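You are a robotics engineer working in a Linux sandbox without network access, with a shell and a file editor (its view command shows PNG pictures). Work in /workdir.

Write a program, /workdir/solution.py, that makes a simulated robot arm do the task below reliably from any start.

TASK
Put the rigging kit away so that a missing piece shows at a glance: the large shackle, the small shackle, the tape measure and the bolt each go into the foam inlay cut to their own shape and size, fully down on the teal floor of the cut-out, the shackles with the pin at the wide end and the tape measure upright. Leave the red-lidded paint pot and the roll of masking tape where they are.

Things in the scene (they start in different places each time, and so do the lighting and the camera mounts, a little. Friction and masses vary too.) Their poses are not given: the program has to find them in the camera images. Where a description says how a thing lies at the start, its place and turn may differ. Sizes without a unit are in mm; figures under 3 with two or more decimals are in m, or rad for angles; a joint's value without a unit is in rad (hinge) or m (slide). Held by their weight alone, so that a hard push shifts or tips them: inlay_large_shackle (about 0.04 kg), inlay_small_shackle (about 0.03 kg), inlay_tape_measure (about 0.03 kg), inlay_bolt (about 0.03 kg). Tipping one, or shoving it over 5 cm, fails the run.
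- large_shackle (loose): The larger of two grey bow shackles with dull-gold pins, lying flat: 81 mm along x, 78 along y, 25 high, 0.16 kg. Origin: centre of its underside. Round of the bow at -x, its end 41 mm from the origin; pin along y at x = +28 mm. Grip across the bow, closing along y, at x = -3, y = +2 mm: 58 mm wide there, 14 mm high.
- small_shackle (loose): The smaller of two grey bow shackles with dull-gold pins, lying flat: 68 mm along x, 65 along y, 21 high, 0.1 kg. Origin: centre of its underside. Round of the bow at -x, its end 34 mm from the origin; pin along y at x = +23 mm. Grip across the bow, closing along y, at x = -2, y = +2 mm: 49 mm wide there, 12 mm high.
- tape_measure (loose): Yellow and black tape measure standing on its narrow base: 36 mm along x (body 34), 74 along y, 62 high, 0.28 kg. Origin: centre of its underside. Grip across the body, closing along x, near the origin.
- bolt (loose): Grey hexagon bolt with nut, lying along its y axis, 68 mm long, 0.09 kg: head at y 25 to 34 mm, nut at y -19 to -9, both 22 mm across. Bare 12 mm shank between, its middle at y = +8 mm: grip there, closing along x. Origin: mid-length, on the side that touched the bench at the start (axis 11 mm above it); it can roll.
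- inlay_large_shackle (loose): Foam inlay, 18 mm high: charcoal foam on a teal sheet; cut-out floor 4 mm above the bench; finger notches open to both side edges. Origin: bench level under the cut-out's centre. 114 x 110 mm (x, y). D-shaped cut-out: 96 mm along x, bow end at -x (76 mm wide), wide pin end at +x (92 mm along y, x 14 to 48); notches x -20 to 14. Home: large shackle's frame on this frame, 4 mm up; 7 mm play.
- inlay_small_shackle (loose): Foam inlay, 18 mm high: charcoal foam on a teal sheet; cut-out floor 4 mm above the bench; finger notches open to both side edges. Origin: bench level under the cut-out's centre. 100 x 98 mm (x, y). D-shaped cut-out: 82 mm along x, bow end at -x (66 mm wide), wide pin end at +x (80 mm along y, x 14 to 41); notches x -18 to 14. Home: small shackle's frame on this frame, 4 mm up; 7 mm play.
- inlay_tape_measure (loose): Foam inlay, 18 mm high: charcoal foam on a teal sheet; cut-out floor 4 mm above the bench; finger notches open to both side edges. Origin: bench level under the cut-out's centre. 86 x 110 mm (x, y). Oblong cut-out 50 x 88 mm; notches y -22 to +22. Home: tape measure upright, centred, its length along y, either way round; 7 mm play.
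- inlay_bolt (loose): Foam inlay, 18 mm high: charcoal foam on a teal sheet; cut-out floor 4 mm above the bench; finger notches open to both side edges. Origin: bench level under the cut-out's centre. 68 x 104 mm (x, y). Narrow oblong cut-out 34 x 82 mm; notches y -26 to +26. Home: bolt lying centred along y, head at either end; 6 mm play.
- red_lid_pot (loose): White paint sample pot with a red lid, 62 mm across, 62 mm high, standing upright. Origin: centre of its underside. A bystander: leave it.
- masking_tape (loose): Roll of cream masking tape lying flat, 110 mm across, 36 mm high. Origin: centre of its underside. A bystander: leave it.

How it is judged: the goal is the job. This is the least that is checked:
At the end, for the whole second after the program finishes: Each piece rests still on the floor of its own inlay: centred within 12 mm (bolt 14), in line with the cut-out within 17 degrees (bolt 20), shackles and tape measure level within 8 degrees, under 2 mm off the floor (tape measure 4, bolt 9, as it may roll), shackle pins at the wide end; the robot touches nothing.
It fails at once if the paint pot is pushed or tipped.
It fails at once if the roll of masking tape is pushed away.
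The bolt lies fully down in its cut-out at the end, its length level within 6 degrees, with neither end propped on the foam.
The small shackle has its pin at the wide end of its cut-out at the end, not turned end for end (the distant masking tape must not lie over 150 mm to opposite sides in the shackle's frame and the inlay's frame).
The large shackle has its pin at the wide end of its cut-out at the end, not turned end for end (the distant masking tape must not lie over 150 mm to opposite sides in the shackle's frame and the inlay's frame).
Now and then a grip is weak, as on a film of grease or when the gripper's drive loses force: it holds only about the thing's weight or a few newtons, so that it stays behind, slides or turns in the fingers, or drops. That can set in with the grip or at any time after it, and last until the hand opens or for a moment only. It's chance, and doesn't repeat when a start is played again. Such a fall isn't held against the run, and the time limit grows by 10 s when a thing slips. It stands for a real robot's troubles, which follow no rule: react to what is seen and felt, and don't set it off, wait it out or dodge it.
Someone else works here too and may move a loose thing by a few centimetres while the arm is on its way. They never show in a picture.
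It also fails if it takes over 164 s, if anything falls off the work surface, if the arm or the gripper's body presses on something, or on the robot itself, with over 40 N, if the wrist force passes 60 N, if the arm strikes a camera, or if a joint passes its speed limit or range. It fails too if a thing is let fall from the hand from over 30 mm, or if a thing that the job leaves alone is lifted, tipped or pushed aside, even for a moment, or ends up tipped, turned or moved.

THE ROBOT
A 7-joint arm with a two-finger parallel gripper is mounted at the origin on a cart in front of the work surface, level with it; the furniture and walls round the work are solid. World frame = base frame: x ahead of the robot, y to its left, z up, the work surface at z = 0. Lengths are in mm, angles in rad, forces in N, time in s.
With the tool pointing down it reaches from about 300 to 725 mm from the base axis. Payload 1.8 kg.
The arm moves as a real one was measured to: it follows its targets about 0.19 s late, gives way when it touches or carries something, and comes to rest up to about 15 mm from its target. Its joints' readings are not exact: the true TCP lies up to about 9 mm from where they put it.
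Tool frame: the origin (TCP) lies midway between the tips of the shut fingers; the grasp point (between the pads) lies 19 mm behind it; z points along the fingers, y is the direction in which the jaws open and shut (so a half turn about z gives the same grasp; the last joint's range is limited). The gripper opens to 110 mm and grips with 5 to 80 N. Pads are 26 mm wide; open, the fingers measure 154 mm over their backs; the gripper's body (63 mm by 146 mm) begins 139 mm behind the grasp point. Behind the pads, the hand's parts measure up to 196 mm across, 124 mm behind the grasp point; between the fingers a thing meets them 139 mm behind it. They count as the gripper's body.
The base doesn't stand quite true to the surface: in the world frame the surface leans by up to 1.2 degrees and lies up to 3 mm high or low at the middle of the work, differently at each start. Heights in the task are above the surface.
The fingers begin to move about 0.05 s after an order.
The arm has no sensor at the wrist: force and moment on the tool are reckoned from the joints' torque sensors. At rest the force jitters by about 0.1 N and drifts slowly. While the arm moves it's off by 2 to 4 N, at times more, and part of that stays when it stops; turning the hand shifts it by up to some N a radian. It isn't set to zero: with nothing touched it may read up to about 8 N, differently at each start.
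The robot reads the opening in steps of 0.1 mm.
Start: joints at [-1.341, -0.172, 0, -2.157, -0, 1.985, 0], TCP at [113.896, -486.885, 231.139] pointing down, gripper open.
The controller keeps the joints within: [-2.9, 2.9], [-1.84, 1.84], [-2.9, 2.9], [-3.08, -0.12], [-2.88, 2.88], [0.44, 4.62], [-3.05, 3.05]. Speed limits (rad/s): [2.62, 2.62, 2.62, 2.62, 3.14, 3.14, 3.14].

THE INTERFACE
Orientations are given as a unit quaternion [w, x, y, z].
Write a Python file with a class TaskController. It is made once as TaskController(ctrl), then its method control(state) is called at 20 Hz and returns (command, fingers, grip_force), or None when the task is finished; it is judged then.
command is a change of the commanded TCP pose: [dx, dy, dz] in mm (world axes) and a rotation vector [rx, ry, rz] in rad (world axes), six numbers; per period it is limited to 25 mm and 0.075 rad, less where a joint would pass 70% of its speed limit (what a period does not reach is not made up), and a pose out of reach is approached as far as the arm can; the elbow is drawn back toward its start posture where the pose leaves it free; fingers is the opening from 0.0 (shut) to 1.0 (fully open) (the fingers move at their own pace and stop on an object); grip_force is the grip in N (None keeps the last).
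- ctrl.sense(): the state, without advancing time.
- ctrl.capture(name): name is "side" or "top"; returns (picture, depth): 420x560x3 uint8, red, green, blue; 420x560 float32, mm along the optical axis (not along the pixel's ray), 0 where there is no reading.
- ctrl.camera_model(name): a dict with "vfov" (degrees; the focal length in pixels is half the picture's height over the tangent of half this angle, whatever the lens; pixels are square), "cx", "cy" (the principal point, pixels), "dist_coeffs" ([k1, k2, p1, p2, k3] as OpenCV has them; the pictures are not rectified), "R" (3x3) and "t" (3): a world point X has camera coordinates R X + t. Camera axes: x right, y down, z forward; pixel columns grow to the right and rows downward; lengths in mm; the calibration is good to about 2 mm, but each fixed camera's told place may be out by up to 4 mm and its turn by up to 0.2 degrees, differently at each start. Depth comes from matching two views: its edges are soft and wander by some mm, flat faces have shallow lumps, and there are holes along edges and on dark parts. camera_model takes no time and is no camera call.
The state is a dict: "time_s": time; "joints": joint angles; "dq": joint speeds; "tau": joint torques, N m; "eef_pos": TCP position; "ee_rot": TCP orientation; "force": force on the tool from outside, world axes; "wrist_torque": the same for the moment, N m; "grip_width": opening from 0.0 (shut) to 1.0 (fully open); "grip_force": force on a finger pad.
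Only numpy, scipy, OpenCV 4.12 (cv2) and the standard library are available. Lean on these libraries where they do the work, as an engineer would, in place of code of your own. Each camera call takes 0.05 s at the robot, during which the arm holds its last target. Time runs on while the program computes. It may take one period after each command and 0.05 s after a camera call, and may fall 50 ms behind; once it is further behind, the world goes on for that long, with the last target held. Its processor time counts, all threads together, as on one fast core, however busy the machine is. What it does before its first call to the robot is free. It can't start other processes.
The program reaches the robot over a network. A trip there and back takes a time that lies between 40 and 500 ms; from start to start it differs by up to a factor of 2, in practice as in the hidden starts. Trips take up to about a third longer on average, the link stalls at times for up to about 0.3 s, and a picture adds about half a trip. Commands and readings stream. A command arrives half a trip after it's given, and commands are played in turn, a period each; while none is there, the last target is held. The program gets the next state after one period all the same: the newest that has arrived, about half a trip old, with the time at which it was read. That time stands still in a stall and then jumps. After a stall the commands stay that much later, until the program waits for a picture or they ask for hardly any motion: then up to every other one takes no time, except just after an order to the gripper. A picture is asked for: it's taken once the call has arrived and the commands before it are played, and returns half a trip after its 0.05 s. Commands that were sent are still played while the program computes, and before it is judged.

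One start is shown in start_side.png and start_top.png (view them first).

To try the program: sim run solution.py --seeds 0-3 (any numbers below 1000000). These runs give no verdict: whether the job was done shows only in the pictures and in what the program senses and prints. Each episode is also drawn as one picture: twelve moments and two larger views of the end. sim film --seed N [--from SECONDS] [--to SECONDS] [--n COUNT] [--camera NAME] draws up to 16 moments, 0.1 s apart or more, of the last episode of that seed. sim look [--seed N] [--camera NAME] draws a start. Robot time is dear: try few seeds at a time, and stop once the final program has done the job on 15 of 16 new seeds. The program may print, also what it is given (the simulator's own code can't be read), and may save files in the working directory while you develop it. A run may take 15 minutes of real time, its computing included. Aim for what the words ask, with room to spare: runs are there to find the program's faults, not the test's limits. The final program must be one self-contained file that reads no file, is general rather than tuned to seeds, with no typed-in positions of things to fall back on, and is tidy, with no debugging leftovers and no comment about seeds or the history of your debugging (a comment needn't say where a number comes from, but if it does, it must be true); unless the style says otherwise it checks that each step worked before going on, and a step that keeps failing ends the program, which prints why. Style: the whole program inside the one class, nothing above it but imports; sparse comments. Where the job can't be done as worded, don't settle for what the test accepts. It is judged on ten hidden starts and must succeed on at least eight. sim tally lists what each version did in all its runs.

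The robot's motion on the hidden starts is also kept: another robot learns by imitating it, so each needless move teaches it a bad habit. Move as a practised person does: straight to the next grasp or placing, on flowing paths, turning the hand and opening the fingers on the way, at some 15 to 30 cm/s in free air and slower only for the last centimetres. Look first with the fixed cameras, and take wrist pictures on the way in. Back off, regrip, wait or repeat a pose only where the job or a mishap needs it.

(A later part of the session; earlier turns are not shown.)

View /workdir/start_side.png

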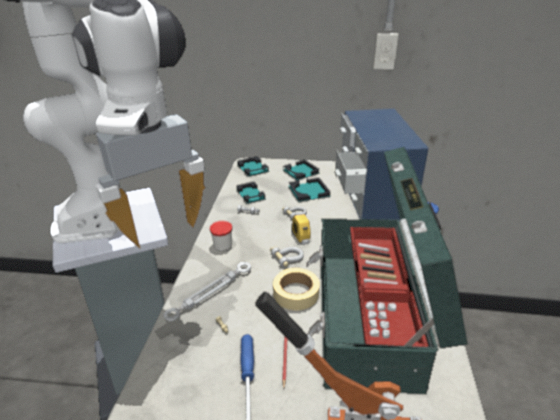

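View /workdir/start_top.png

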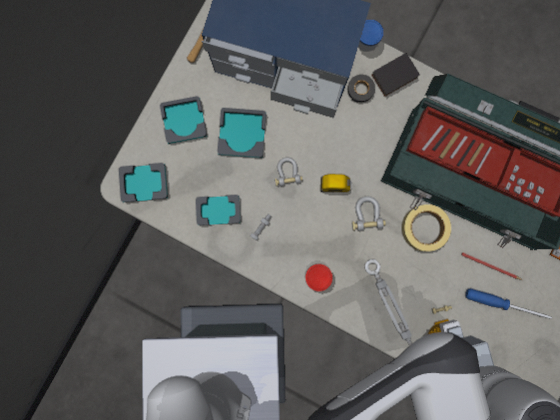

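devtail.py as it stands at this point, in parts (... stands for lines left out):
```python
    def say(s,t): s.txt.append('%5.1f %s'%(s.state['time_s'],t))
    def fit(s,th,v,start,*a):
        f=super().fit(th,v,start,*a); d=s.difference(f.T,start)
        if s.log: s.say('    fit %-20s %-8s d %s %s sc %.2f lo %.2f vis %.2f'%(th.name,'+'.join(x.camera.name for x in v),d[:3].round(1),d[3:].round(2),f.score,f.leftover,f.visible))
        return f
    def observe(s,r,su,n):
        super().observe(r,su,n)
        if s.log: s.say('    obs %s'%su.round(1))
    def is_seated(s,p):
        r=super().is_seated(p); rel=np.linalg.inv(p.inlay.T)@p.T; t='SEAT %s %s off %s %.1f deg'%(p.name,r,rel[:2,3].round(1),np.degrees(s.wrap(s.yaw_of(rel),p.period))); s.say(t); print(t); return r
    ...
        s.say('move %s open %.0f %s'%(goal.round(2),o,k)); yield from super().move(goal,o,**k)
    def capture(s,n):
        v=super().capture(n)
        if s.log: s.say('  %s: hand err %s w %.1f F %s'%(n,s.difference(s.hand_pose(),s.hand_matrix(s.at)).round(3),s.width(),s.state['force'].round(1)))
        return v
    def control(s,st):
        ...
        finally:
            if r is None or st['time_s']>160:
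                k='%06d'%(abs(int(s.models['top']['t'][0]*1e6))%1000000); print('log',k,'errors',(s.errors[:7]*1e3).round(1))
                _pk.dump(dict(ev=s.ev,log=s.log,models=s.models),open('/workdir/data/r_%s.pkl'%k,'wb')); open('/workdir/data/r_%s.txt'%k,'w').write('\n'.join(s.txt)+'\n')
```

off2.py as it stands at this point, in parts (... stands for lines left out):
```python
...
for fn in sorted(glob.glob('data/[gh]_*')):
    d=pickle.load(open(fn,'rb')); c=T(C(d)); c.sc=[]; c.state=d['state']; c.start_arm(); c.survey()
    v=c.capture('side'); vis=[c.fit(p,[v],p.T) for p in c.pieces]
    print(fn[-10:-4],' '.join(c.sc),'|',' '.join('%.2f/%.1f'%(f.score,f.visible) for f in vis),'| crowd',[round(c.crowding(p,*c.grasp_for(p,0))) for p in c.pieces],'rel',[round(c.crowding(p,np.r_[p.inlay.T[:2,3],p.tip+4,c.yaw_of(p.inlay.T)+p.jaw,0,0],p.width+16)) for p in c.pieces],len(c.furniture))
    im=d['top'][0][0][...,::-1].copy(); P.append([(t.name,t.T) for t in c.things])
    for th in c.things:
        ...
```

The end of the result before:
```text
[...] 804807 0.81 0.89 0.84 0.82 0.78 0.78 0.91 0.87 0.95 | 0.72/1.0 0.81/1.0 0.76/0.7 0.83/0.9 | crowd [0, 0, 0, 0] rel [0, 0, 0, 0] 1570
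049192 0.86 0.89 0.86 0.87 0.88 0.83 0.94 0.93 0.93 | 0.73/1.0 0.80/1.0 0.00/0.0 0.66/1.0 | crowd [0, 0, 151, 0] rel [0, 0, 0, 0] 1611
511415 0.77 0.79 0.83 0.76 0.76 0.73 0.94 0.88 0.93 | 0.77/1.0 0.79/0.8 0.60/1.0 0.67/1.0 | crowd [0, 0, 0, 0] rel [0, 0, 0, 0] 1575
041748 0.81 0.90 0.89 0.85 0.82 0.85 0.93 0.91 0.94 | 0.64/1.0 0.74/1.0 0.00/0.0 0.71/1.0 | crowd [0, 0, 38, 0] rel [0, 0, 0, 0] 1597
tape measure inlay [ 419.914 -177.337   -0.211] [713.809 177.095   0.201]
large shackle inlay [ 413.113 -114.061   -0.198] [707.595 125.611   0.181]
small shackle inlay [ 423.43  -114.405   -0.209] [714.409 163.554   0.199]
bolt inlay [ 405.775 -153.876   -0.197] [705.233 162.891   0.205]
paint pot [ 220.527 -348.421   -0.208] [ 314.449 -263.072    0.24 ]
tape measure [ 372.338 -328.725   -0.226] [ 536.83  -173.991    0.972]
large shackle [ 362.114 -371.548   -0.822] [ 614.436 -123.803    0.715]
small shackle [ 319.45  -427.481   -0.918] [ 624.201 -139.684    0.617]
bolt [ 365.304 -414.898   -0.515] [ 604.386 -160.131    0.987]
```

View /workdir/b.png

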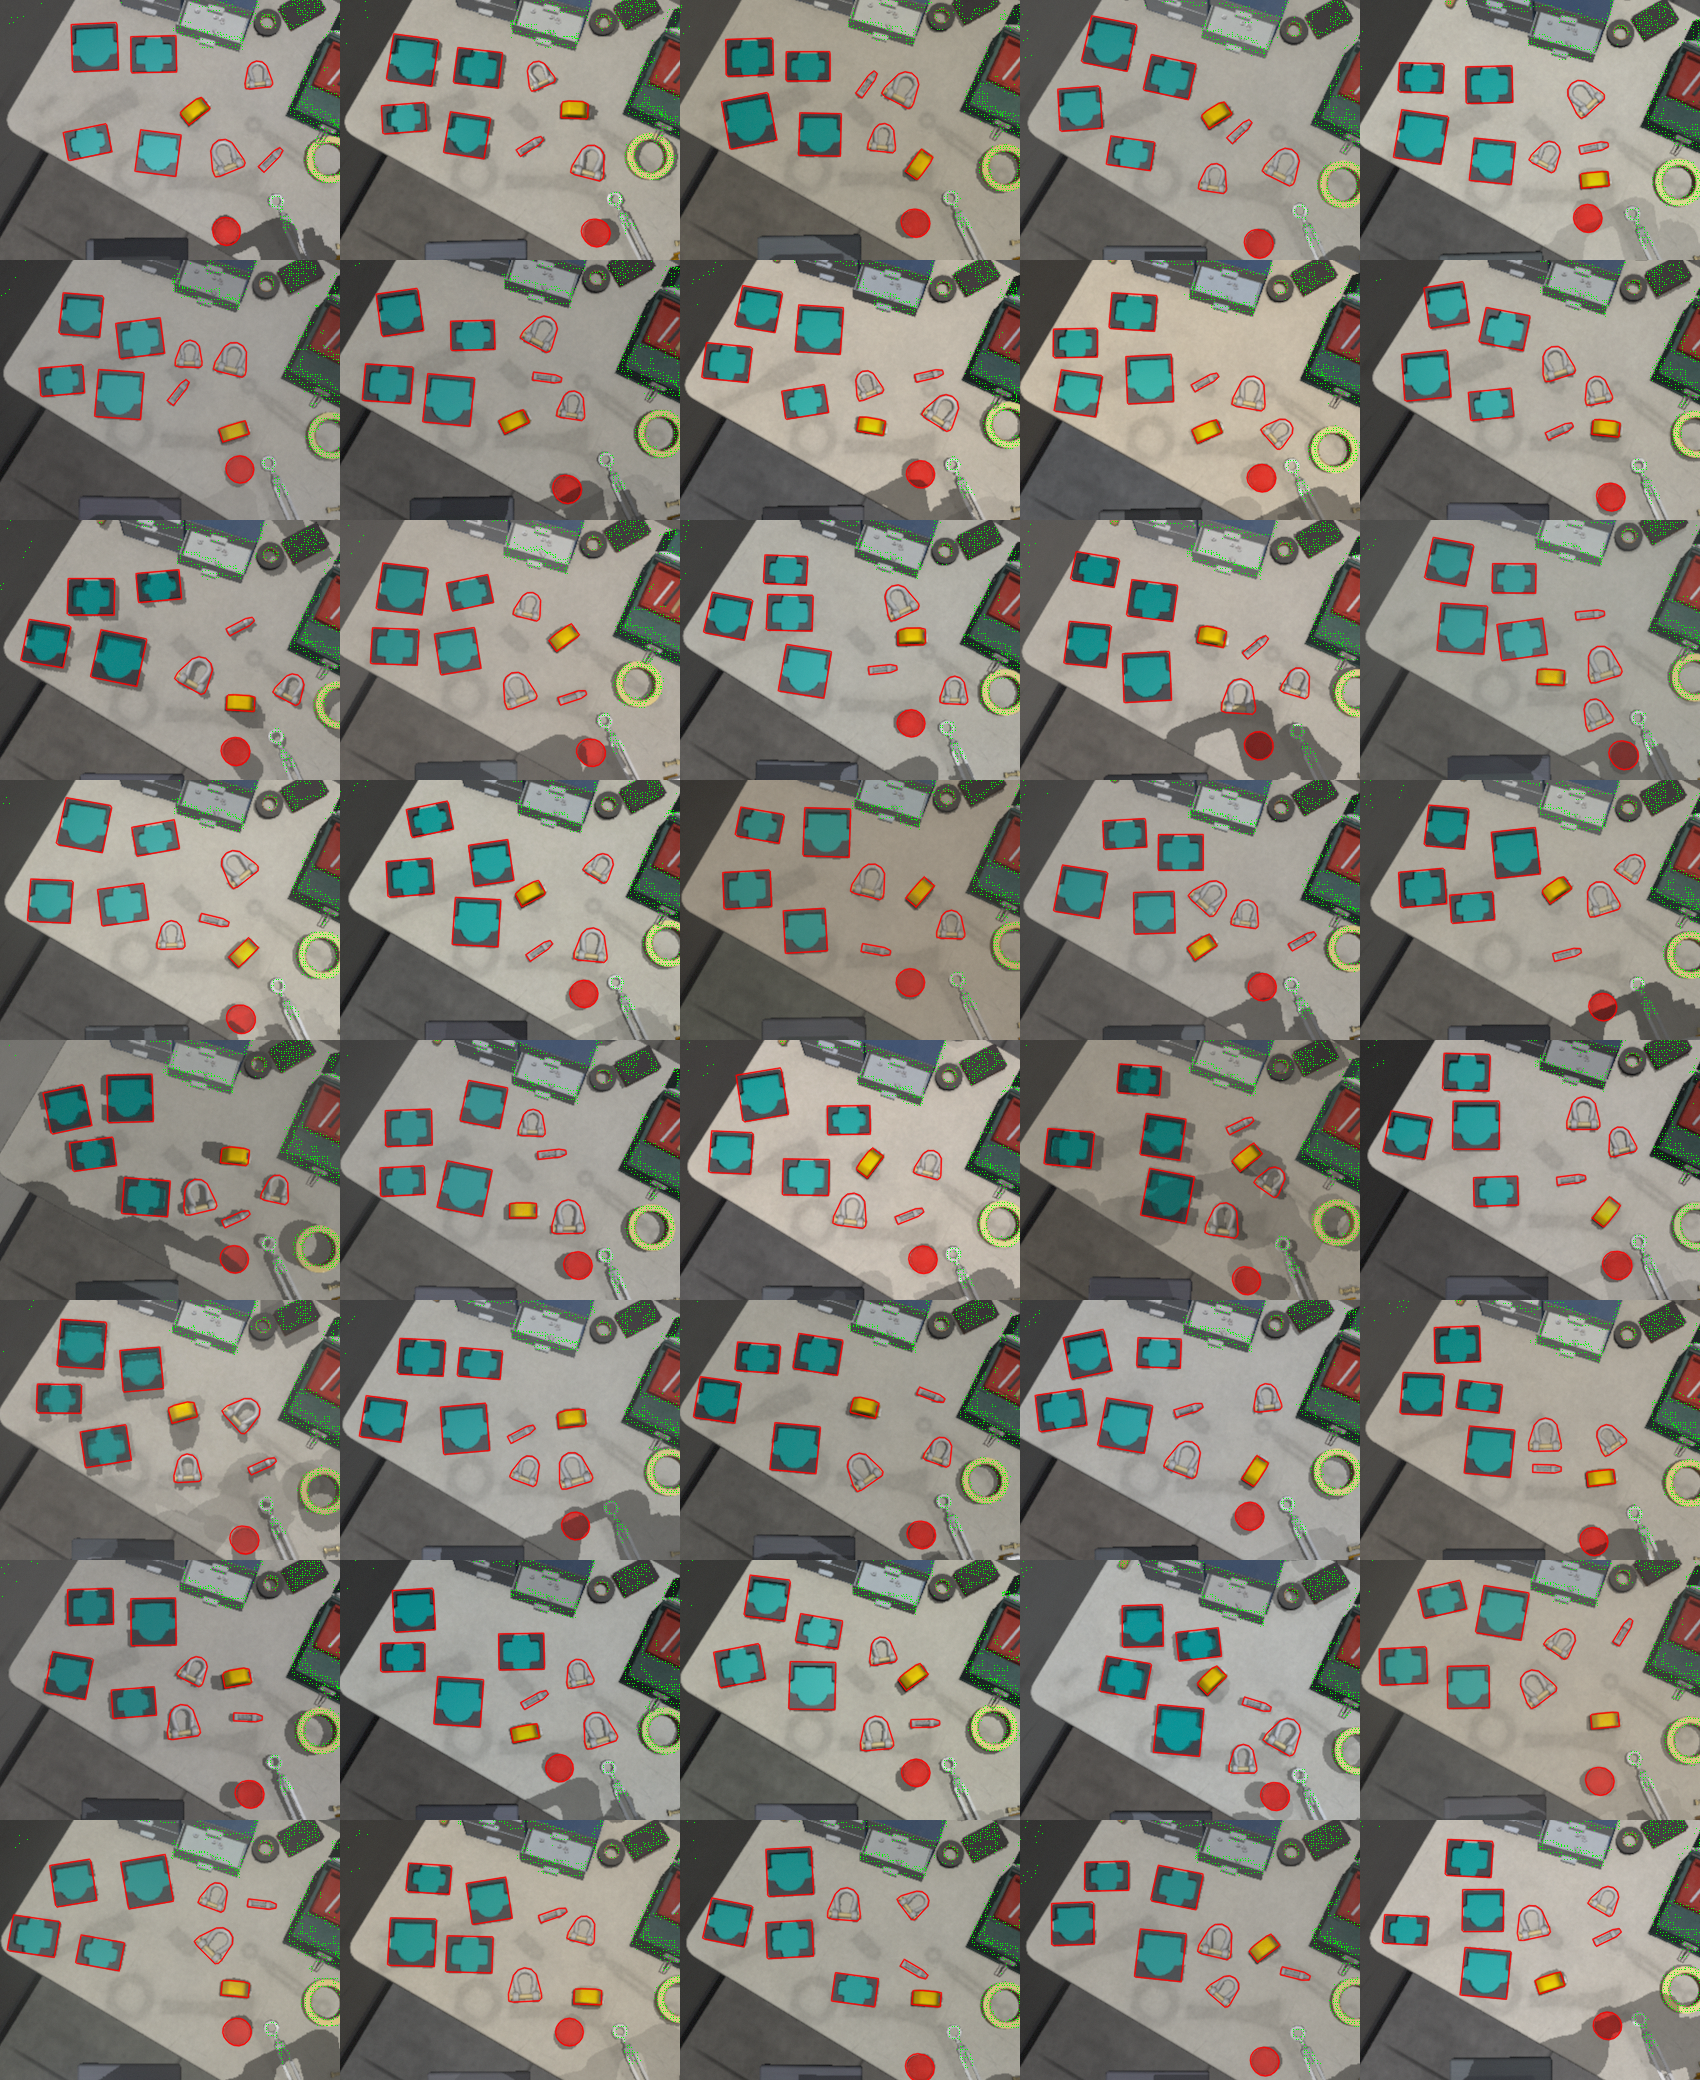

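```bash
cd /workdir; python3 - <<'E'
from ed import *
rep("""    (z = 0 on the surface); a hand pose is (x, y, z, yaw, pitch about the jaw axis, roll).""",
"""    (z = 0 on the surface). A hand pose is (x, y, z, yaw, pitch, roll), where x and y are the spot
    on the bench at which the fingers point and z is the height of their tips.""")
between("    def hand_matrix","    @staticmethod\n    def raised",'''    def hand_matrix(self, pose):
        T = self.lying(pose[:2], pose[3]) @ self.displaced(np.diag([1.0, -1, -1, 1]), np.r_[0, 0, 0, pose[5], pose[4], 0])
        T[:3, 3] += T[:3, 2] * pose[2] / T[2, 2]
        return T

    @staticmethod
    def through(tip, angles, T):
        """The hand pose that has the turn of T and its fingertips at the given point."""
        return np.r_[tip[:2] - T[:2, 2] * tip[2] / T[2, 2], tip[2], angles]

''')
rep("""        dx, dy, dz = np.moveaxis(obstacles[None] - poses[:, None, :3], 2, 0)""","""        dx, dy = np.moveaxis(obstacles[None, :, :2] - poses[:, None, :2], 2, 0)""")
rep("np.maximum(dz, 0) * np.tan","obstacles[:, 2] * np.tan",2)
rep("""            load = self.apply(self.hand_matrix(np.r_[0, 0, 0, 0, poses[-1, 4:]]) @ self.held.in_hand, self.held.shell)
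""","""            load = self.apply(self.held.in_hand, self.held.shell) * [1, -1, -1]
""")
between("    def choose_next","    def vantage",'''    def choose_next(self):
        """The first piece and grasp yaw of the quickest order; a hemmed-in piece waits for its neighbours."""
        def route(order):
            place, ends = self.at[:2], [(0.0, self.at[3], None)]
            for piece in order:
                there, home = piece.T[:2, 3], piece.inlay.T[:2, 3]
                reach, carry = np.linalg.norm(there - place), np.linalg.norm(home - there)
                ends = [min((cost + self.travel_time(reach, grasp - yaw) + self.travel_time(carry, release - grasp)
                             + 0.2 * (abs(grasp - yaw) + abs(release - grasp)) + crowded * (first is None),
                             release, grasp if first is None else first)
                            for cost, yaw, first in ends) for grasp, release, crowded in choices[piece.name]]
                place = home
            cost, _, first = min(ends)
            return cost, order[0], first

        todo, choices = self.unfinished(), {}
        for p in todo:
            choices[p.name] = [(grasp, release, 0.3 * self.crowding(p, self.grasp_pose(p, grasp), p.span + 18))
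                               for grasp, release, _ in self.yaw_choices(p)]
        return min(map(route, permutations(todo)), key=lambda r: r[0])[1:]

    def limit_yaw(self, xy, yaw):
        bearing = np.arctan2(xy[1], xy[0])
        return float(np.clip(yaw, bearing - self.LAST_JOINT, bearing + self.LAST_JOINT))

    def crowding(self, piece, goal, opening):
        """Zero if the hand has room to spare at the goal, and larger the deeper it reaches into an obstacle."""
        obstacles = self.obstacles(without=[piece] + [p.inlay for p in self.pieces])
        needed = self.lowest_safe(np.tile(goal, (4, 1)), opening, obstacles, np.array([3.0, -1, -5, -9]))
        return np.clip(needed - goal[2], 0, 8) @ [1, 2, 3, 4]

    def grasp_pose(self, piece, near_yaw, lean=0.0):
        """A lean turns the hand about the piece's y axis."""
        contact = self.apply(piece.T, piece.grip)
        yaw = near_yaw + self.wrap(self.yaw_of(piece.T) + piece.jaw - near_yaw, np.pi)
        angles = np.r_[self.limit_yaw(contact[:2], yaw), (0, lean) if piece.jaw else (lean, 0)]
        goal = self.through(contact, angles, self.hand_matrix(np.r_[0, 0, 0, angles]))
        return self.raised(goal, piece.T[2, 3] + piece.tip + 10 * abs(lean))

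    def grasp_for(self, piece, near_yaw):
        options = [(self.grasp_pose(piece, near_yaw, lean), piece.span + 2 * play, 40 * abs(lean) + 0.5 * (11 - play))
                   for lean in self.LEANS for play in (11, 7)]
        return self.roomiest(piece, options)

    def roomiest(self, piece, options):
        best = None
        for goal, opening, cost in sorted(options, key=lambda o: o[2]):
            if best and best[0] <= cost:
                break
            cost += self.crowding(piece, goal, opening)
            if best is None or cost < best[0]:
                best = cost, goal, opening
        return best[1:]

    def release_for(self, piece):
        inlay, choices, options = piece.inlay, [], []
        for turn, turns in product(np.arange(0, 2 * np.pi - 0.1, piece.period), (-1, 0, 1)):
            hand = inlay.T @ self.lying((0, 0), turn) @ np.linalg.inv(piece.in_hand)
            yaw = np.arctan2(hand[0, 1], -hand[1, 1]) + 2 * np.pi * turns
            choices.append((60 * abs(self.limit_yaw(inlay.T[:2, 3], yaw) - yaw) + abs(yaw - self.at[3]), yaw))
        yaw = self.limit_yaw(inlay.T[:2, 3], min(choices)[1])
        for lean in self.LEANS:
            angles = np.r_[yaw, piece.grasp_lean + ((0, lean) if piece.jaw else (lean, 0))]
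            hand = self.hand_matrix(np.r_[0, 0, 0, angles])
            points = self.apply(hand @ piece.in_hand, piece.points)
            middle = self.apply(hand @ piece.in_hand, np.r_[0, 0, piece.grip[2]])
            sunk = points[:, 2].min() - piece.points[:, 2].min()
            tip = np.r_[inlay.T[:2, 3] - middle[:2], self.FLOOR + max(-sunk, 10 * np.abs(angles[1:]).max())]
            options.append((self.through(tip, angles, hand), piece.width + 14, 60 * abs(lean)))
        return self.roomiest(piece, options)[0]

''')
rep("    TRIES = 5\n","    TRIES = 5\n    LEANS = (0.0, 0.05, -0.05, 0.1, -0.1, 0.15, -0.15, 0.2, -0.2)\n")
rep("grip=(0, 0)","grip=(0, 0, 31)"); rep("grip=(-3, 2)","grip=(-3, 2, 9)"); rep("grip=(-2, 2)","grip=(-2, 2, 8)"); rep("grip=(0, 8)","grip=(0, 8, 11)")
rep("""    def make_thing(name, parts, T=None, **facts):
""","""    def make_thing(name, parts, T=None, **facts):
""")
rep("        piece.in_hand[1, 3] -= (piece.in_hand @ np.r_[piece.grip, 0, 1])[1]\n","        piece.in_hand[1, 3] -= self.apply(piece.in_hand, piece.grip)[1]\n        piece.grasp_lean = goal[4:]\n")
rep("self.held, self.grip_time, self.grip_width = piece, self.state[\"time_s\"], None","self.held, self.grip_time = piece, self.state[\"time_s\"]")
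rep("self.limit_yaw(xy, self.at[3]), self.at[4] if self.held else 0.0]","self.limit_yaw(xy, self.at[3]), self.at[4:] * (self.held is not None)]")
rep("[1, 1, self.at[2] > self.before[2], 1, 1]","[1, 1, self.at[2] > self.before[2], 1, 1, 1]")
rep("self.work_fingers(self.width() + 18,","self.work_fingers(piece.width + 14,")
between("    def plan(self","    def move(self",'''    def plan(self, goal, opening, clearance, gentle):
        """Rise, travel and descent, overlapped as far as the obstacles allow. Also returns the progress."""
        start, obstacles, share = self.at, self.obstacles(), np.linspace(0, 1, 31)
        chord, turn = goal[:2] - start[:2], np.abs(goal[3:] - start[3:]).max()
        extent = np.linalg.norm(chord) + 40 * turn
        from_end = np.minimum(share, 1 - share) * extent

        def route(progress, bulge):
            poses = start + progress[:, None] * (goal - start)
            poses[:, :2] += bulge * np.sin(np.pi * progress)[:, None] * [-chord[1], chord[0]]
            return poses

        options = []
        for bulge in (0.0, 0.1, -0.1, 0.2, -0.2):
            poses = route(share, bulge)
            needed = self.lowest_safe(poses, max(opening, self.opening), obstacles, np.minimum(20, 0.35 * from_end - 2))
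            needed = np.minimum(needed + np.minimum(clearance, 3 + 0.6 * from_end), 230) * (needed > 0) * (from_end > 3)
            climb = max(0.0, needed.max() - max(start[2], goal[2]))
            reach = np.linalg.norm(poses[:, :2], axis=1)
            out_of_reach = reach.max() > max(720, reach[0], reach[-1]) or reach.min() < min(310, reach[0], reach[-1])
            options.append((climb + 250 * abs(bulge) + 1000 * out_of_reach, bulge, needed))
            if gentle or options[0][0] < 35:
                break
        _, bulge, needed = min(options, key=lambda o: o[0])
        if gentle:
            needed = np.minimum(needed, start[2] - 1)

        peak = max(start[2], goal[2], needed.max() + 1)
        rise, drop = peak - start[2], peak - goal[2]
        across = self.travel_time(np.hypot(np.linalg.norm(chord) * (1 + 3 * bulge ** 2), drop * (not gentle)), turn)
        up = 0.4 + rise / 180
        t = np.arange(1, 240) * self.DT
        height = start[2] + rise * self.ease(t, up)
        for wait in np.arange(0, up + self.DT, self.DT):
            progress = self.ease(t - wait, across, 0.6)
            floor = np.interp(progress, share, needed) * (np.minimum(progress, 1 - progress) * extent > 2)
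            if (height >= floor).all():
                break
        quickest = 0.45 + drop / 70 if gentle else 0.4 + drop / 180
        slow = [(wait + across - d, d) for d in np.arange(wait + across - up * (rise > 1), quickest, -0.2)]
        late = [(b, quickest) for b in np.arange(max(0.0, wait + across - quickest), max(up, wait + across) + self.DT, self.DT)]
        for begin, down in slow + late:
            if (height - drop * self.ease(t - begin, down) >= floor).all():
                break
        path = route(progress, bulge)
        path[:, 2] = height - drop * self.ease(t - begin, down)
        count = int(np.ceil(max(wait + across, up * (rise > 1), (begin + down) * (drop > 1)) / self.DT))
        path[count - 1:] = goal
        return path[:count + 2], progress[:count + 2]

''')
rep("""        plain = np.float32(on_bench & (np.abs(self.chroma(colour[sample])).max(axis=2) < 0.3))[..., None]
""","""        smooth = cv2.morphologyEx(colour[..., 1], cv2.MORPH_GRADIENT, np.ones((5, 5), np.uint8))[sample] < 0.1
        plain = np.float32(on_bench & smooth & (np.abs(self.chroma(colour[sample])).max(axis=2) < 0.35))[..., None]
""")
between("        def cost(differences)","    @staticmethod\n    def minimise",'''        def softened(differences):
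            return differences / np.sqrt(0.36 + (differences ** 2).sum(axis=1, keepdims=True))

        turning = freedoms[:, 3:].any(axis=1)
        best = self.minimise(residual, np.where(turning, 0.025, 0.9), np.where(turning, 0.3, 12.0), 0.5)
        without = misfit([])
        expected, observed = softened(residual(best).reshape(-1, 2) - without), softened(-without)
        near = np.where(np.linalg.norm(expected, axis=1, keepdims=True) > 0.03, 1.0, 0.3)
        score = (expected * observed).sum() / np.sqrt((expected ** 2).sum() * (near * observed ** 2).sum() + 1e-6)
        return Record(T=trial.T, score=score, visible=visible)

''')
rep("Record(T=start, score=0.0, leftover=0.0, visible=0.0)","Record(T=start, score=0.0, visible=0.0)")
rep("The score is the share of the thing's contrast explained.","The score is the correlation of model and picture.")
rep("fits[-1].score - fits[-1].leftover > 0.65","fits[-1].score > 0.88")
rep("(f.score - f.leftover) * f.visible","f.score * f.visible")
rep("best.score < 0.45","best.score < 0.7")
between("    def check_in_hand","    def inlay_under",'''    def check_in_hand(self, piece, view):
        """Measures how far the piece has slid down in the fingers and swung about them."""
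        hand = self.hand_pose()
        piece.T = hand @ piece.in_hand
        axis, pivot = hand[:3, 1], self.apply(piece.T, piece.grip)
        fits = []
        for swing in (0.0, 0.5, -0.5, 1.1, -1.1):
            start = self.displaced(piece.T, np.r_[0, 0, 0, swing * axis])
            start[:3, 3] += pivot - self.apply(start, piece.grip)
            freedoms = np.array([np.r_[hand[:3, 2], 0, 0, 0], np.r_[np.cross(axis, start[:3, 3] - pivot), axis]])
            fits.append(self.fit(piece, [view], start, freedoms))
            if fits[0].score > 0.6:
                break
        best = max(fits, key=lambda f: f.score)
        slide = (self.apply(best.T, piece.grip) - pivot) @ hand[:3, 2]
        swing = self.difference(best.T, piece.T)[3:] @ axis
        print("in hand", piece.name, round(slide, 1), round(swing, 2), round(best.score, 2), round(best.visible, 2))

''')
s=open('devtail.py').read()
s=s.replace("sc %.2f lo %.2f vis","sc %.2f vis").replace("f.score,f.leftover,f.visible","f.score,f.visible")
s=s.replace("""        super().observe(r,su,n)
""","""        s.obs.append(dict(rows=r,y=su+r@s.errors,noise=n,kind=s.kind,joints=s.state['joints'],held=s.held is not None,eye=s.cameras['top'].eye))
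        super().observe(r,su,n)
""").replace("s.ev=[];","s.ev=[]; s.obs=[]; s.kind='mark';").replace("dict(ev=s.ev,","dict(ev=s.ev,obs=s.obs,")
s=s.replace("    def is_seated","""    def sight_cap(s,v): s.kind='cap'; super().sight_cap(v)
    def sight_fingers(s,v): s.kind='finger'; super().sight_fingers(v)
    def is_seated""")
s=s.replace("""'  %s: hand err %s w %.1f F %s'%(n,s.difference(s.hand_pose(),s.hand_matrix(s.at)).round(3),s.width(),s.state['force'].round(1)))""",
"""'  %s: hand err %s w %.1f gf %.1f F %s'%(n,(s.difference(s.hand_pose(),s.hand_matrix(s.at))*[1,1,1,1e3,1e3,1e3]).round(1),s.width(),s.state['grip_force'],s.state['force'].round(1)))
        if s.log and s.held is None and s.state['grip_force']>.3 and s.at[2]<8:
            r=s.pose_sensitivity(*s.kinematics(s.state['joints']))[2:3]; s.obs.append(dict(rows=r,y=-s.hand_pose()[2:3,3]+r@s.errors,noise=[.5],kind='touch',joints=s.state['joints'],held=False))""")
s=s.replace("_Base=","np.set_printoptions(suppress=True,linewidth=200)\n_Base=")
open('devtail.py','w').write(s)
s=open('off2.py').read()
s=s.replace("[round(c.crowding(p,*c.grasp_for(p,0))) for p in c.pieces]","[(round(c.crowding(p,*c.grasp_for(p,0))),c.grasp_for(p,0)[0][4:].sum().item()) for p in c.pieces]")
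s=s.replace("[round(c.crowding(p,np.r_[p.inlay.T[:2,3],p.tip+4,c.yaw_of(p.inlay.T)+p.jaw,0,0],p.width+16)) for p in c.pieces],len(c.furniture))","[rel(c,p) for p in c.pieces])")
s=s.replace("ims=[];","""def rel(c,p):
    g=c.grasp_for(p,c.yaw_choices(p)[0][0])[0]; p.in_hand=np.linalg.inv(c.hand_matrix(g))@p.T; p.grasp_lean=g[4:]; c.held=p; r=c.release_for(p); k=round(c.crowding(p,r,p.width+14)); c.held=None; return k,round(r[4:].sum().item(),2)
ims=[];""")
open('off2.py','w').write(s)
E
OMP_NUM_THREADS=1 python3 off2.py | sed 's/(0, 0.0)/-/g' | head -40; sed 's/tip=2.5/tip=-1.0/' solution.py | cat - devtail.py > dev.py; sim run dev.py --seeds 2-5
```

```text
991010 0.98 0.98 0.99 0.98 0.99 0.97 0.97 0.96 0.98 | 0.94/1.0 0.95/1.0 0.00/0.0 0.95/1.0 | crowd [-, -, -, -] rel [(0, 0.05), -, -, -]
601287 0.98 0.98 0.99 0.99 0.99 0.97 0.96 0.97 0.97 | 0.95/1.0 0.92/1.0 0.91/0.9 0.92/1.0 | crowd [-, -, (0, -0.2), -] rel [-, -, (0, 0.2), -]
763361 0.98 0.99 0.99 0.98 0.99 0.94 0.98 0.97 0.98 | 0.95/1.0 0.93/0.8 0.95/0.7 0.94/1.0 | crowd [-, -, -, -] rel [-, -, -, -]
928448 0.98 0.98 0.98 0.99 0.99 0.97 0.96 0.97 0.98 | 0.93/1.0 0.95/1.0 0.94/1.0 0.89/1.0 | crowd [-, -, -, (0, 0.05)] rel [-, -, -, (0, 0.05)]
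072059 0.98 0.98 0.99 0.98 0.99 0.95 0.97 0.97 0.98 | 0.94/1.0 0.96/0.6 0.85/0.9 0.95/1.0 | crowd [-, -, -, -] rel [-, -, -, -]
480757 0.99 0.99 0.99 0.98 0.99 0.95 0.97 0.97 0.97 | 0.96/1.0 0.94/0.7 0.89/1.0 0.95/1.0 | crowd [-, -, -, -] rel [-, -, -, -]
742077 0.99 0.99 0.98 0.98 0.99 0.97 0.97 0.96 0.97 | 0.94/1.0 0.90/0.8 0.91/1.0 0.90/1.0 | crowd [-, -, -, -] rel [-, -, -, -]
871526 0.98 0.99 0.98 0.98 0.99 0.97 0.96 0.97 0.98 | 0.94/1.0 0.91/1.0 0.91/1.0 0.91/0.9 | crowd [-, -, -, -] rel [-, -, -, -]
709757 0.98 0.99 0.98 0.98 0.99 0.96 0.97 0.97 0.98 | 0.96/1.0 0.82/1.0 0.84/1.0 0.65/1.0 | crowd [-, -, -, -] rel [(0, 0.05), -, -, -]
095578 0.99 0.99 0.99 0.99 0.99 0.97 0.97 0.97 0.98 | 0.94/1.0 0.92/1.0 0.89/1.0 0.88/0.7 | crowd [-, -, -, -] rel [-, -, -, -]
142975 0.98 0.99 0.98 0.98 0.99 0.96 0.97 0.95 0.98 | 0.95/1.0 0.93/0.8 0.67/1.0 0.93/0.5 | crowd [-, -, -, -] rel [-, -, -, (0, 0.05)]
438012 0.99 0.99 0.99 0.98 0.99 0.95 0.97 0.98 0.98 | 0.96/1.0 0.95/1.0 0.92/0.7 0.92/1.0 | crowd [-, -, -, -] rel [-, -, -, -]
281816 0.98 0.99 0.98 0.97 0.99 0.96 0.97 0.97 0.98 | 0.95/1.0 0.88/0.5 0.81/1.0 0.94/1.0 | crowd [-, (0, -0.1), -, -] rel [-, (0, 0.1), -, -]
087259 0.98 0.99 0.98 0.97 0.99 0.97 0.96 0.96 0.98 | 0.93/1.0 0.93/1.0 0.95/1.0 0.92/1.0 | crowd [-, -, -, -] rel [-, -, -, -]
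980886 0.99 0.99 0.99 0.98 0.98 0.98 0.97 0.96 0.98 | 0.95/1.0 0.94/1.0 0.93/1.0 0.92/1.0 | crowd [-, -, -, -] rel [-, -, -, -]
741053 0.98 0.98 0.98 0.98 0.98 0.95 0.96 0.97 0.98 | 0.94/1.0 0.91/0.4 0.93/1.0 0.94/1.0 | crowd [-, -, -, -] rel [-, -, -, -]
874009 0.98 0.99 0.99 0.98 0.99 0.96 0.96 0.97 0.98 | 0.94/1.0 0.93/1.0 0.00/0.0 0.94/1.0 | crowd [-, -, -, -] rel [-, -, -, -]
450719 0.99 0.99 0.99 0.98 0.99 0.96 0.97 0.96 0.97 | 0.95/1.0 0.93/0.8 0.95/1.0 0.96/1.0 | crowd [-, -, -, -] rel [-, (0, -0.05), -, -]
394385 0.98 0.98 0.99 0.98 0.99 0.98 0.97 0.96 0.98 | 0.93/1.0 0.92/1.0 0.94/1.0 0.85/1.0 | crowd [-, -, -, -] rel [-, -, -, -]
605911 0.98 0.99 0.98 0.98 0.98 0.97 0.97 0.97 0.97 | 0.93/1.0 0.93/1.0 0.00/0.0 0.91/1.0 | crowd [-, -, (8, -0.2), -] rel [-, -, (0, -0.2), -]
863817 0.99 0.99 0.99 0.98 0.99 0.96 0.96 0.92 0.96 | 0.95/1.0 0.95/1.0 0.95/1.0 0.96/1.0 | crowd [-, -, -, -] rel [-, -, -, -]
445160 0.98 0.99 0.99 0.98 0.99 0.98 0.96 0.97 0.97 | 0.94/1.0 0.92/1.0 0.88/1.0 0.93/1.0 | crowd [-, -, -, -] rel [-, -, -, -]
049840 0.99 0.98 0.98 0.98 0.99 0.96 0.97 0.96 0.98 | 0.92/1.0 0.91/1.0 0.94/0.9 0.94/1.0 | crowd [-, -, -, -] rel [-, -, -, -]
183892 0.98 0.99 0.99 0.98 0.99 0.94 0.96 0.94 0.97 | 0.94/1.0 0.94/1.0 0.90/1.0 0.82/0.5 | crowd [-, -, -, (0, 0.1)] rel [-, -, -, (0, 0.1)]
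988005 0.97 0.99 0.98 0.98 0.98 0.94 0.97 0.96 0.98 | 0.95/1.0 0.92/0.7 0.93/0.5 0.91/1.0 | crowd [-, -, -, -] rel [-, -, -, -]
992966 0.99 0.99 0.99 0.98 0.98 0.98 0.97 0.97 0.90 | 0.94/1.0 0.94/0.8 0.94/1.0 0.00/0.0 | crowd [-, -, -, (80, 0.0)] rel [-, -, -, -]
107572 0.98 0.99 0.98 0.98 0.99 0.96 0.97 0.97 0.98 | 0.95/1.0 0.95/1.0 0.94/1.0 0.90/1.0 | crowd [-, -, -, -] rel [-, -, -, -]
667688 0.98 0.99 0.98 0.98 0.99 0.97 0.97 0.96 0.97 | 0.94/1.0 0.96/1.0 0.89/1.0 0.00/0.0 | crowd [-, -, -, -] rel [-, -, -, -]
090309 0.98 0.99 0.98 0.97 0.99 0.95 0.97 0.97 0.98 | 0.95/1.0 0.94/1.0 0.93/0.3 0.94/1.0 | crowd [-, -, -, -] rel [-, -, -, (0, 0.1)]
984810 0.98 0.99 0.98 0.98 0.99 0.96 0.97 0.97 0.98 | 0.94/1.0 0.91/1.0 0.96/1.0 0.90/0.9 | crowd [-, -, -, -] rel [-, -, -, -]
148932 0.98 0.99 0.98 0.98 0.99 0.97 0.96 0.97 0.98 | 0.94/1.0 0.93/1.0 0.91/0.6 0.96/1.0 | crowd [-, -, -, -] rel [-, -, -, -]
903038 0.98 0.99 0.98 0.98 0.99 0.97 0.96 0.97 0.98 | 0.95/1.0 0.94/1.0 0.94/0.9 0.93/1.0 | crowd [-, -, -, -] rel [-, -, -, -]
317320 0.99 0.99 0.98 0.98 0.99 0.97 0.97 0.97 0.98 | 0.94/1.0 0.91/1.0 0.90/0.5 0.93/1.0 | crowd [-, -, -, -] rel [-, -, -, -]
711517 0.98 0.99 0.98 0.98 0.99 0.97 0.97 0.97 0.98 | 0.94/1.0 0.94/1.0 0.93/1.0 0.96/1.0 | crowd [-, -, -, -] rel [-, -, -, -]
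887873 0.99 0.99 0.99 0.98 0.99 0.96 0.97 0.97 0.98 | 0.94/1.0 0.95/1.0 0.93/1.0 0.00/0.0 | crowd [-, -, -, -] rel [-, -, -, -]
466496 0.99 0.99 0.99 0.99 0.99 0.96 0.97 0.97 0.97 | 0.95/1.0 0.89/1.0 0.74/0.6 0.00/0.0 | crowd [-, -, (0, -0.1), -] rel [-, (0, 0.1), (0, 0.05), -]
804807 0.99 0.99 0.99 0.98 0.99 0.97 0.97 0.97 0.98 | 0.93/1.0 0.95/1.0 0.93/0.7 0.96/0.9 | crowd [-, -, -, -] rel [-, -, -, -]
049192 0.98 0.99 0.98 0.99 0.98 0.95 0.97 0.97 0.97 | 0.95/1.0 0.94/1.0 0.00/0.0 0.94/1.0 | crowd [-, -, (80, 0.0), -] rel [-, -, -, -]
511415 0.98 0.99 0.98 0.97 0.99 0.97 0.97 0.97 0.97 | 0.95/1.0 0.86/0.8 0.89/1.0 0.88/1.0 | crowd [-, -, -, -] rel [-, -, -, -]
041748 0.98 0.99 0.99 0.98 0.98 0.97 0.97 0.98 0.98 | 0.94/1.0 0.90/1.0 0.00/0.0 0.96/1.0 | crowd [-, -, (0, -0.05), -] rel [-, -, (0, 0.1), -]
seed 2: ran (39.71 s, 1.65 s of it while the program computed)
  peaks (forces smoothed over 0.04 s; joint_speed as a share of its limit): {'wrist_N': 19.03, 'joint_speed': 0.49}; upsets: ['large_shackle was moved 19 mm at 2.9 s']
  printed:
    in hand tape measure -2.3 0.02 0.89 0.77
    15.2 s, bolt: the fingers met something on the way down
    SEAT bolt False off [ -90.1 -300.6] 28.1 deg
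    17.0 s, bolt: not seated
    20.5 s, bolt: the fingers met something on the way down
    SEAT bolt False off [ -90.  -300.6] 28.2 deg
    22.3 s, bolt: not seated
    25.8 s, bolt: the fingers met something on the way down
    SEAT bolt False off [ -90.  -300.6] 28.6 deg
    27.6 s, bolt: not seated
    31.0 s, bolt: the fingers met something on the way down
    SEAT bolt False off [ -90.  -300.7] 28.2 deg
    32.8 s, bolt: not seated
    36.0 s, bolt: the fingers met something on the way down
    SEAT bolt False off [ -90.  -300.5] 28.4 deg
    37.9 s, bolt: not seated
    Stopping: the bolt is still not seated after 5 tries
    log 888399 errors [ 1.1  8.5 -1.8 -4.4 11.5 -1.6  0. ]
seed 3: ran (61.93 s, 1.52 s of it while the program computed)
  peaks (forces smoothed over 0.04 s; joint_speed as a share of its limit): {'wrist_N': 13.51, 'joint_speed': 0.49}; upsets: ['large_shackle was moved 25 mm at 2.6 s']
  printed:
    in hand tape measure 2.4 -0.08 0.89 0.73
    SEAT tape measure True off [ 2.9 -1.5] -0.1 deg
    in hand small shackle 6.0 0.11 0.8 0.49
    SEAT small shackle True off [ 0.9 -1.4] 0.4 deg
    in hand bolt 1.4 -0.32 0.81 0.5
    SEAT bolt True off [ 5.6 -3.4] 2.7 deg
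    34.1 s, large shackle: slipped out of the fingers
    SEAT large shackle False off [-289.6 -275.9] -155.3 deg
    35.6 s, large shackle: not seated
    SEAT small shackle True off [ 0.9 -1.4] 0.4 deg
    in hand large shackle 7.0 0.08 0.76 0.58
    44.5 s, large shackle: stopped 6 mm above the floor
    in hand large shackle 3.2 0.02 0.85 0.56
    47.3 s, large shackle: stopped 4 mm above the floor
    in hand large shackle 7.3 0.04 0.84 0.59
    SEAT tape measure True off [ 2.9 -1.6] -0.1 deg
    SEAT large shackle False off [-1.5 -9.4] 1.8 deg
    52.0 s, large shackle: not seated
    SEAT small shackle True off [ 0.8 -1.4] 0.1 deg
    SEAT bolt True off [ 5.8 -3.4] 2.4 deg
    in hand large shackle 2.6 0.11 0.7 0.57
    SEAT tape measure True off [ 2.8 -1.6] -0.1 deg
    SEAT large shackle True off [ 0.2 -6.9] -1.6 deg
    SEAT small shackle True off [ 0.8 -1.3] -0.1 deg
    SEAT bolt True off [ 6.  -3.4] 2.5 deg
    All four pieces are seated in their inlays.
    log 350844 errors [-0.6  3.9  0.9 -2.7 23.7 -4.4  0. ]
seed 4: ran (44.56 s, 1.12 s of it while the program computed)
  peaks (forces smoothed over 0.04 s; joint_speed as a share of its limit): {'wrist_N': 13.25, 'joint_speed': 0.61}
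  printed:
    in hand tape measure 1.0 -0.17 0.83 0.74
    SEAT tape measure True off [ 0.1 -0.5] 0.2 deg
    in hand large shackle 5.8 0.09 0.78 0.55
    SEAT large shackle True off [-3.6 -3.4] -0.1 deg
    in hand bolt 0.5 0.14 0.77 0.67
    SEAT bolt True off [-4.6 -2.3] 0.2 deg
    in hand small shackle 0.1 -0.12 0.68 0.49
    SEAT tape measure True off [-0.1 -0.9] -0.4 deg
    SEAT small shackle True off [-0.4 -1.2] -1.5 deg
    All four pieces are seated in their inlays.
    log 219887 errors [-9.5  2.2  7.9 -6.6 24.6  2.9  0. ]
seed 5: ran (44.4 s, 1.18 s of it while the program computed)
  peaks (forces smoothed over 0.04 s; joint_speed as a share of its limit): {'wrist_N': 12.98, 'joint_speed': 0.28}
  printed:
    in hand tape measure 3.0 0.08 0.9 0.83
    10.6 s, tape measure: stopped 11 mm above the floor
    in hand tape measure 2.9 0.05 0.9 0.81
    13.1 s, tape measure: stopped 9 mm above the floor
    in hand tape measure 3.4 0.08 0.9 0.81
    15.3 s, tape measure: stopped 8 mm above the floor
    20.6 s, bolt: the fingers met something on the way down
    SEAT tape measure True off [2.3 0. ] 0.2 deg
    SEAT bolt False off [  20.2 -307. ] 4.6 deg
    22.4 s, bolt: not seated
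    25.6 s, bolt: the fingers met something on the way down
    SEAT tape measure True off [ 1.7 -0.1] 0.5 deg
    SEAT bolt False off [  20.3 -307. ] 4.5 deg
    27.4 s, bolt: not seated
    30.6 s, bolt: the fingers met something on the way down
    SEAT tape measure True off [ 1.5 -0.1] 0.7 deg
    SEAT bolt False off [  20.2 -307.2] 4.3 deg
    32.5 s, bolt: not seated
    35.8 s, bolt: the fingers met something on the way down
    SEAT tape measure True off [ 1.4 -0.2] 0.6 deg
    SEAT bolt False off [  20.2 -307. ] 4.5 deg
    37.8 s, bolt: not seated
    41.0 s, bolt: the fingers met something on the way down
    SEAT tape measure True off [ 1.3 -0.2] 0.7 deg
    SEAT bolt False off [  20.3 -307.1] 4.3 deg
    42.9 s, bolt: not seated
    Stopping: the bolt is still not seated after 5 tries
    log 556183 errors [-3.6  3.1  1.8 -3.8 21.1 -9.3  0. ]
seed 2 drawn, picture: /workdir/pics/film_49_2.png
seed 3 drawn, picture: /workdir/pics/film_49_3.png
seed 4 drawn, picture: /workdir/pics/film_49_4.png
seed 5 drawn, picture: /workdir/pics/film_49_5.png
4 run
```

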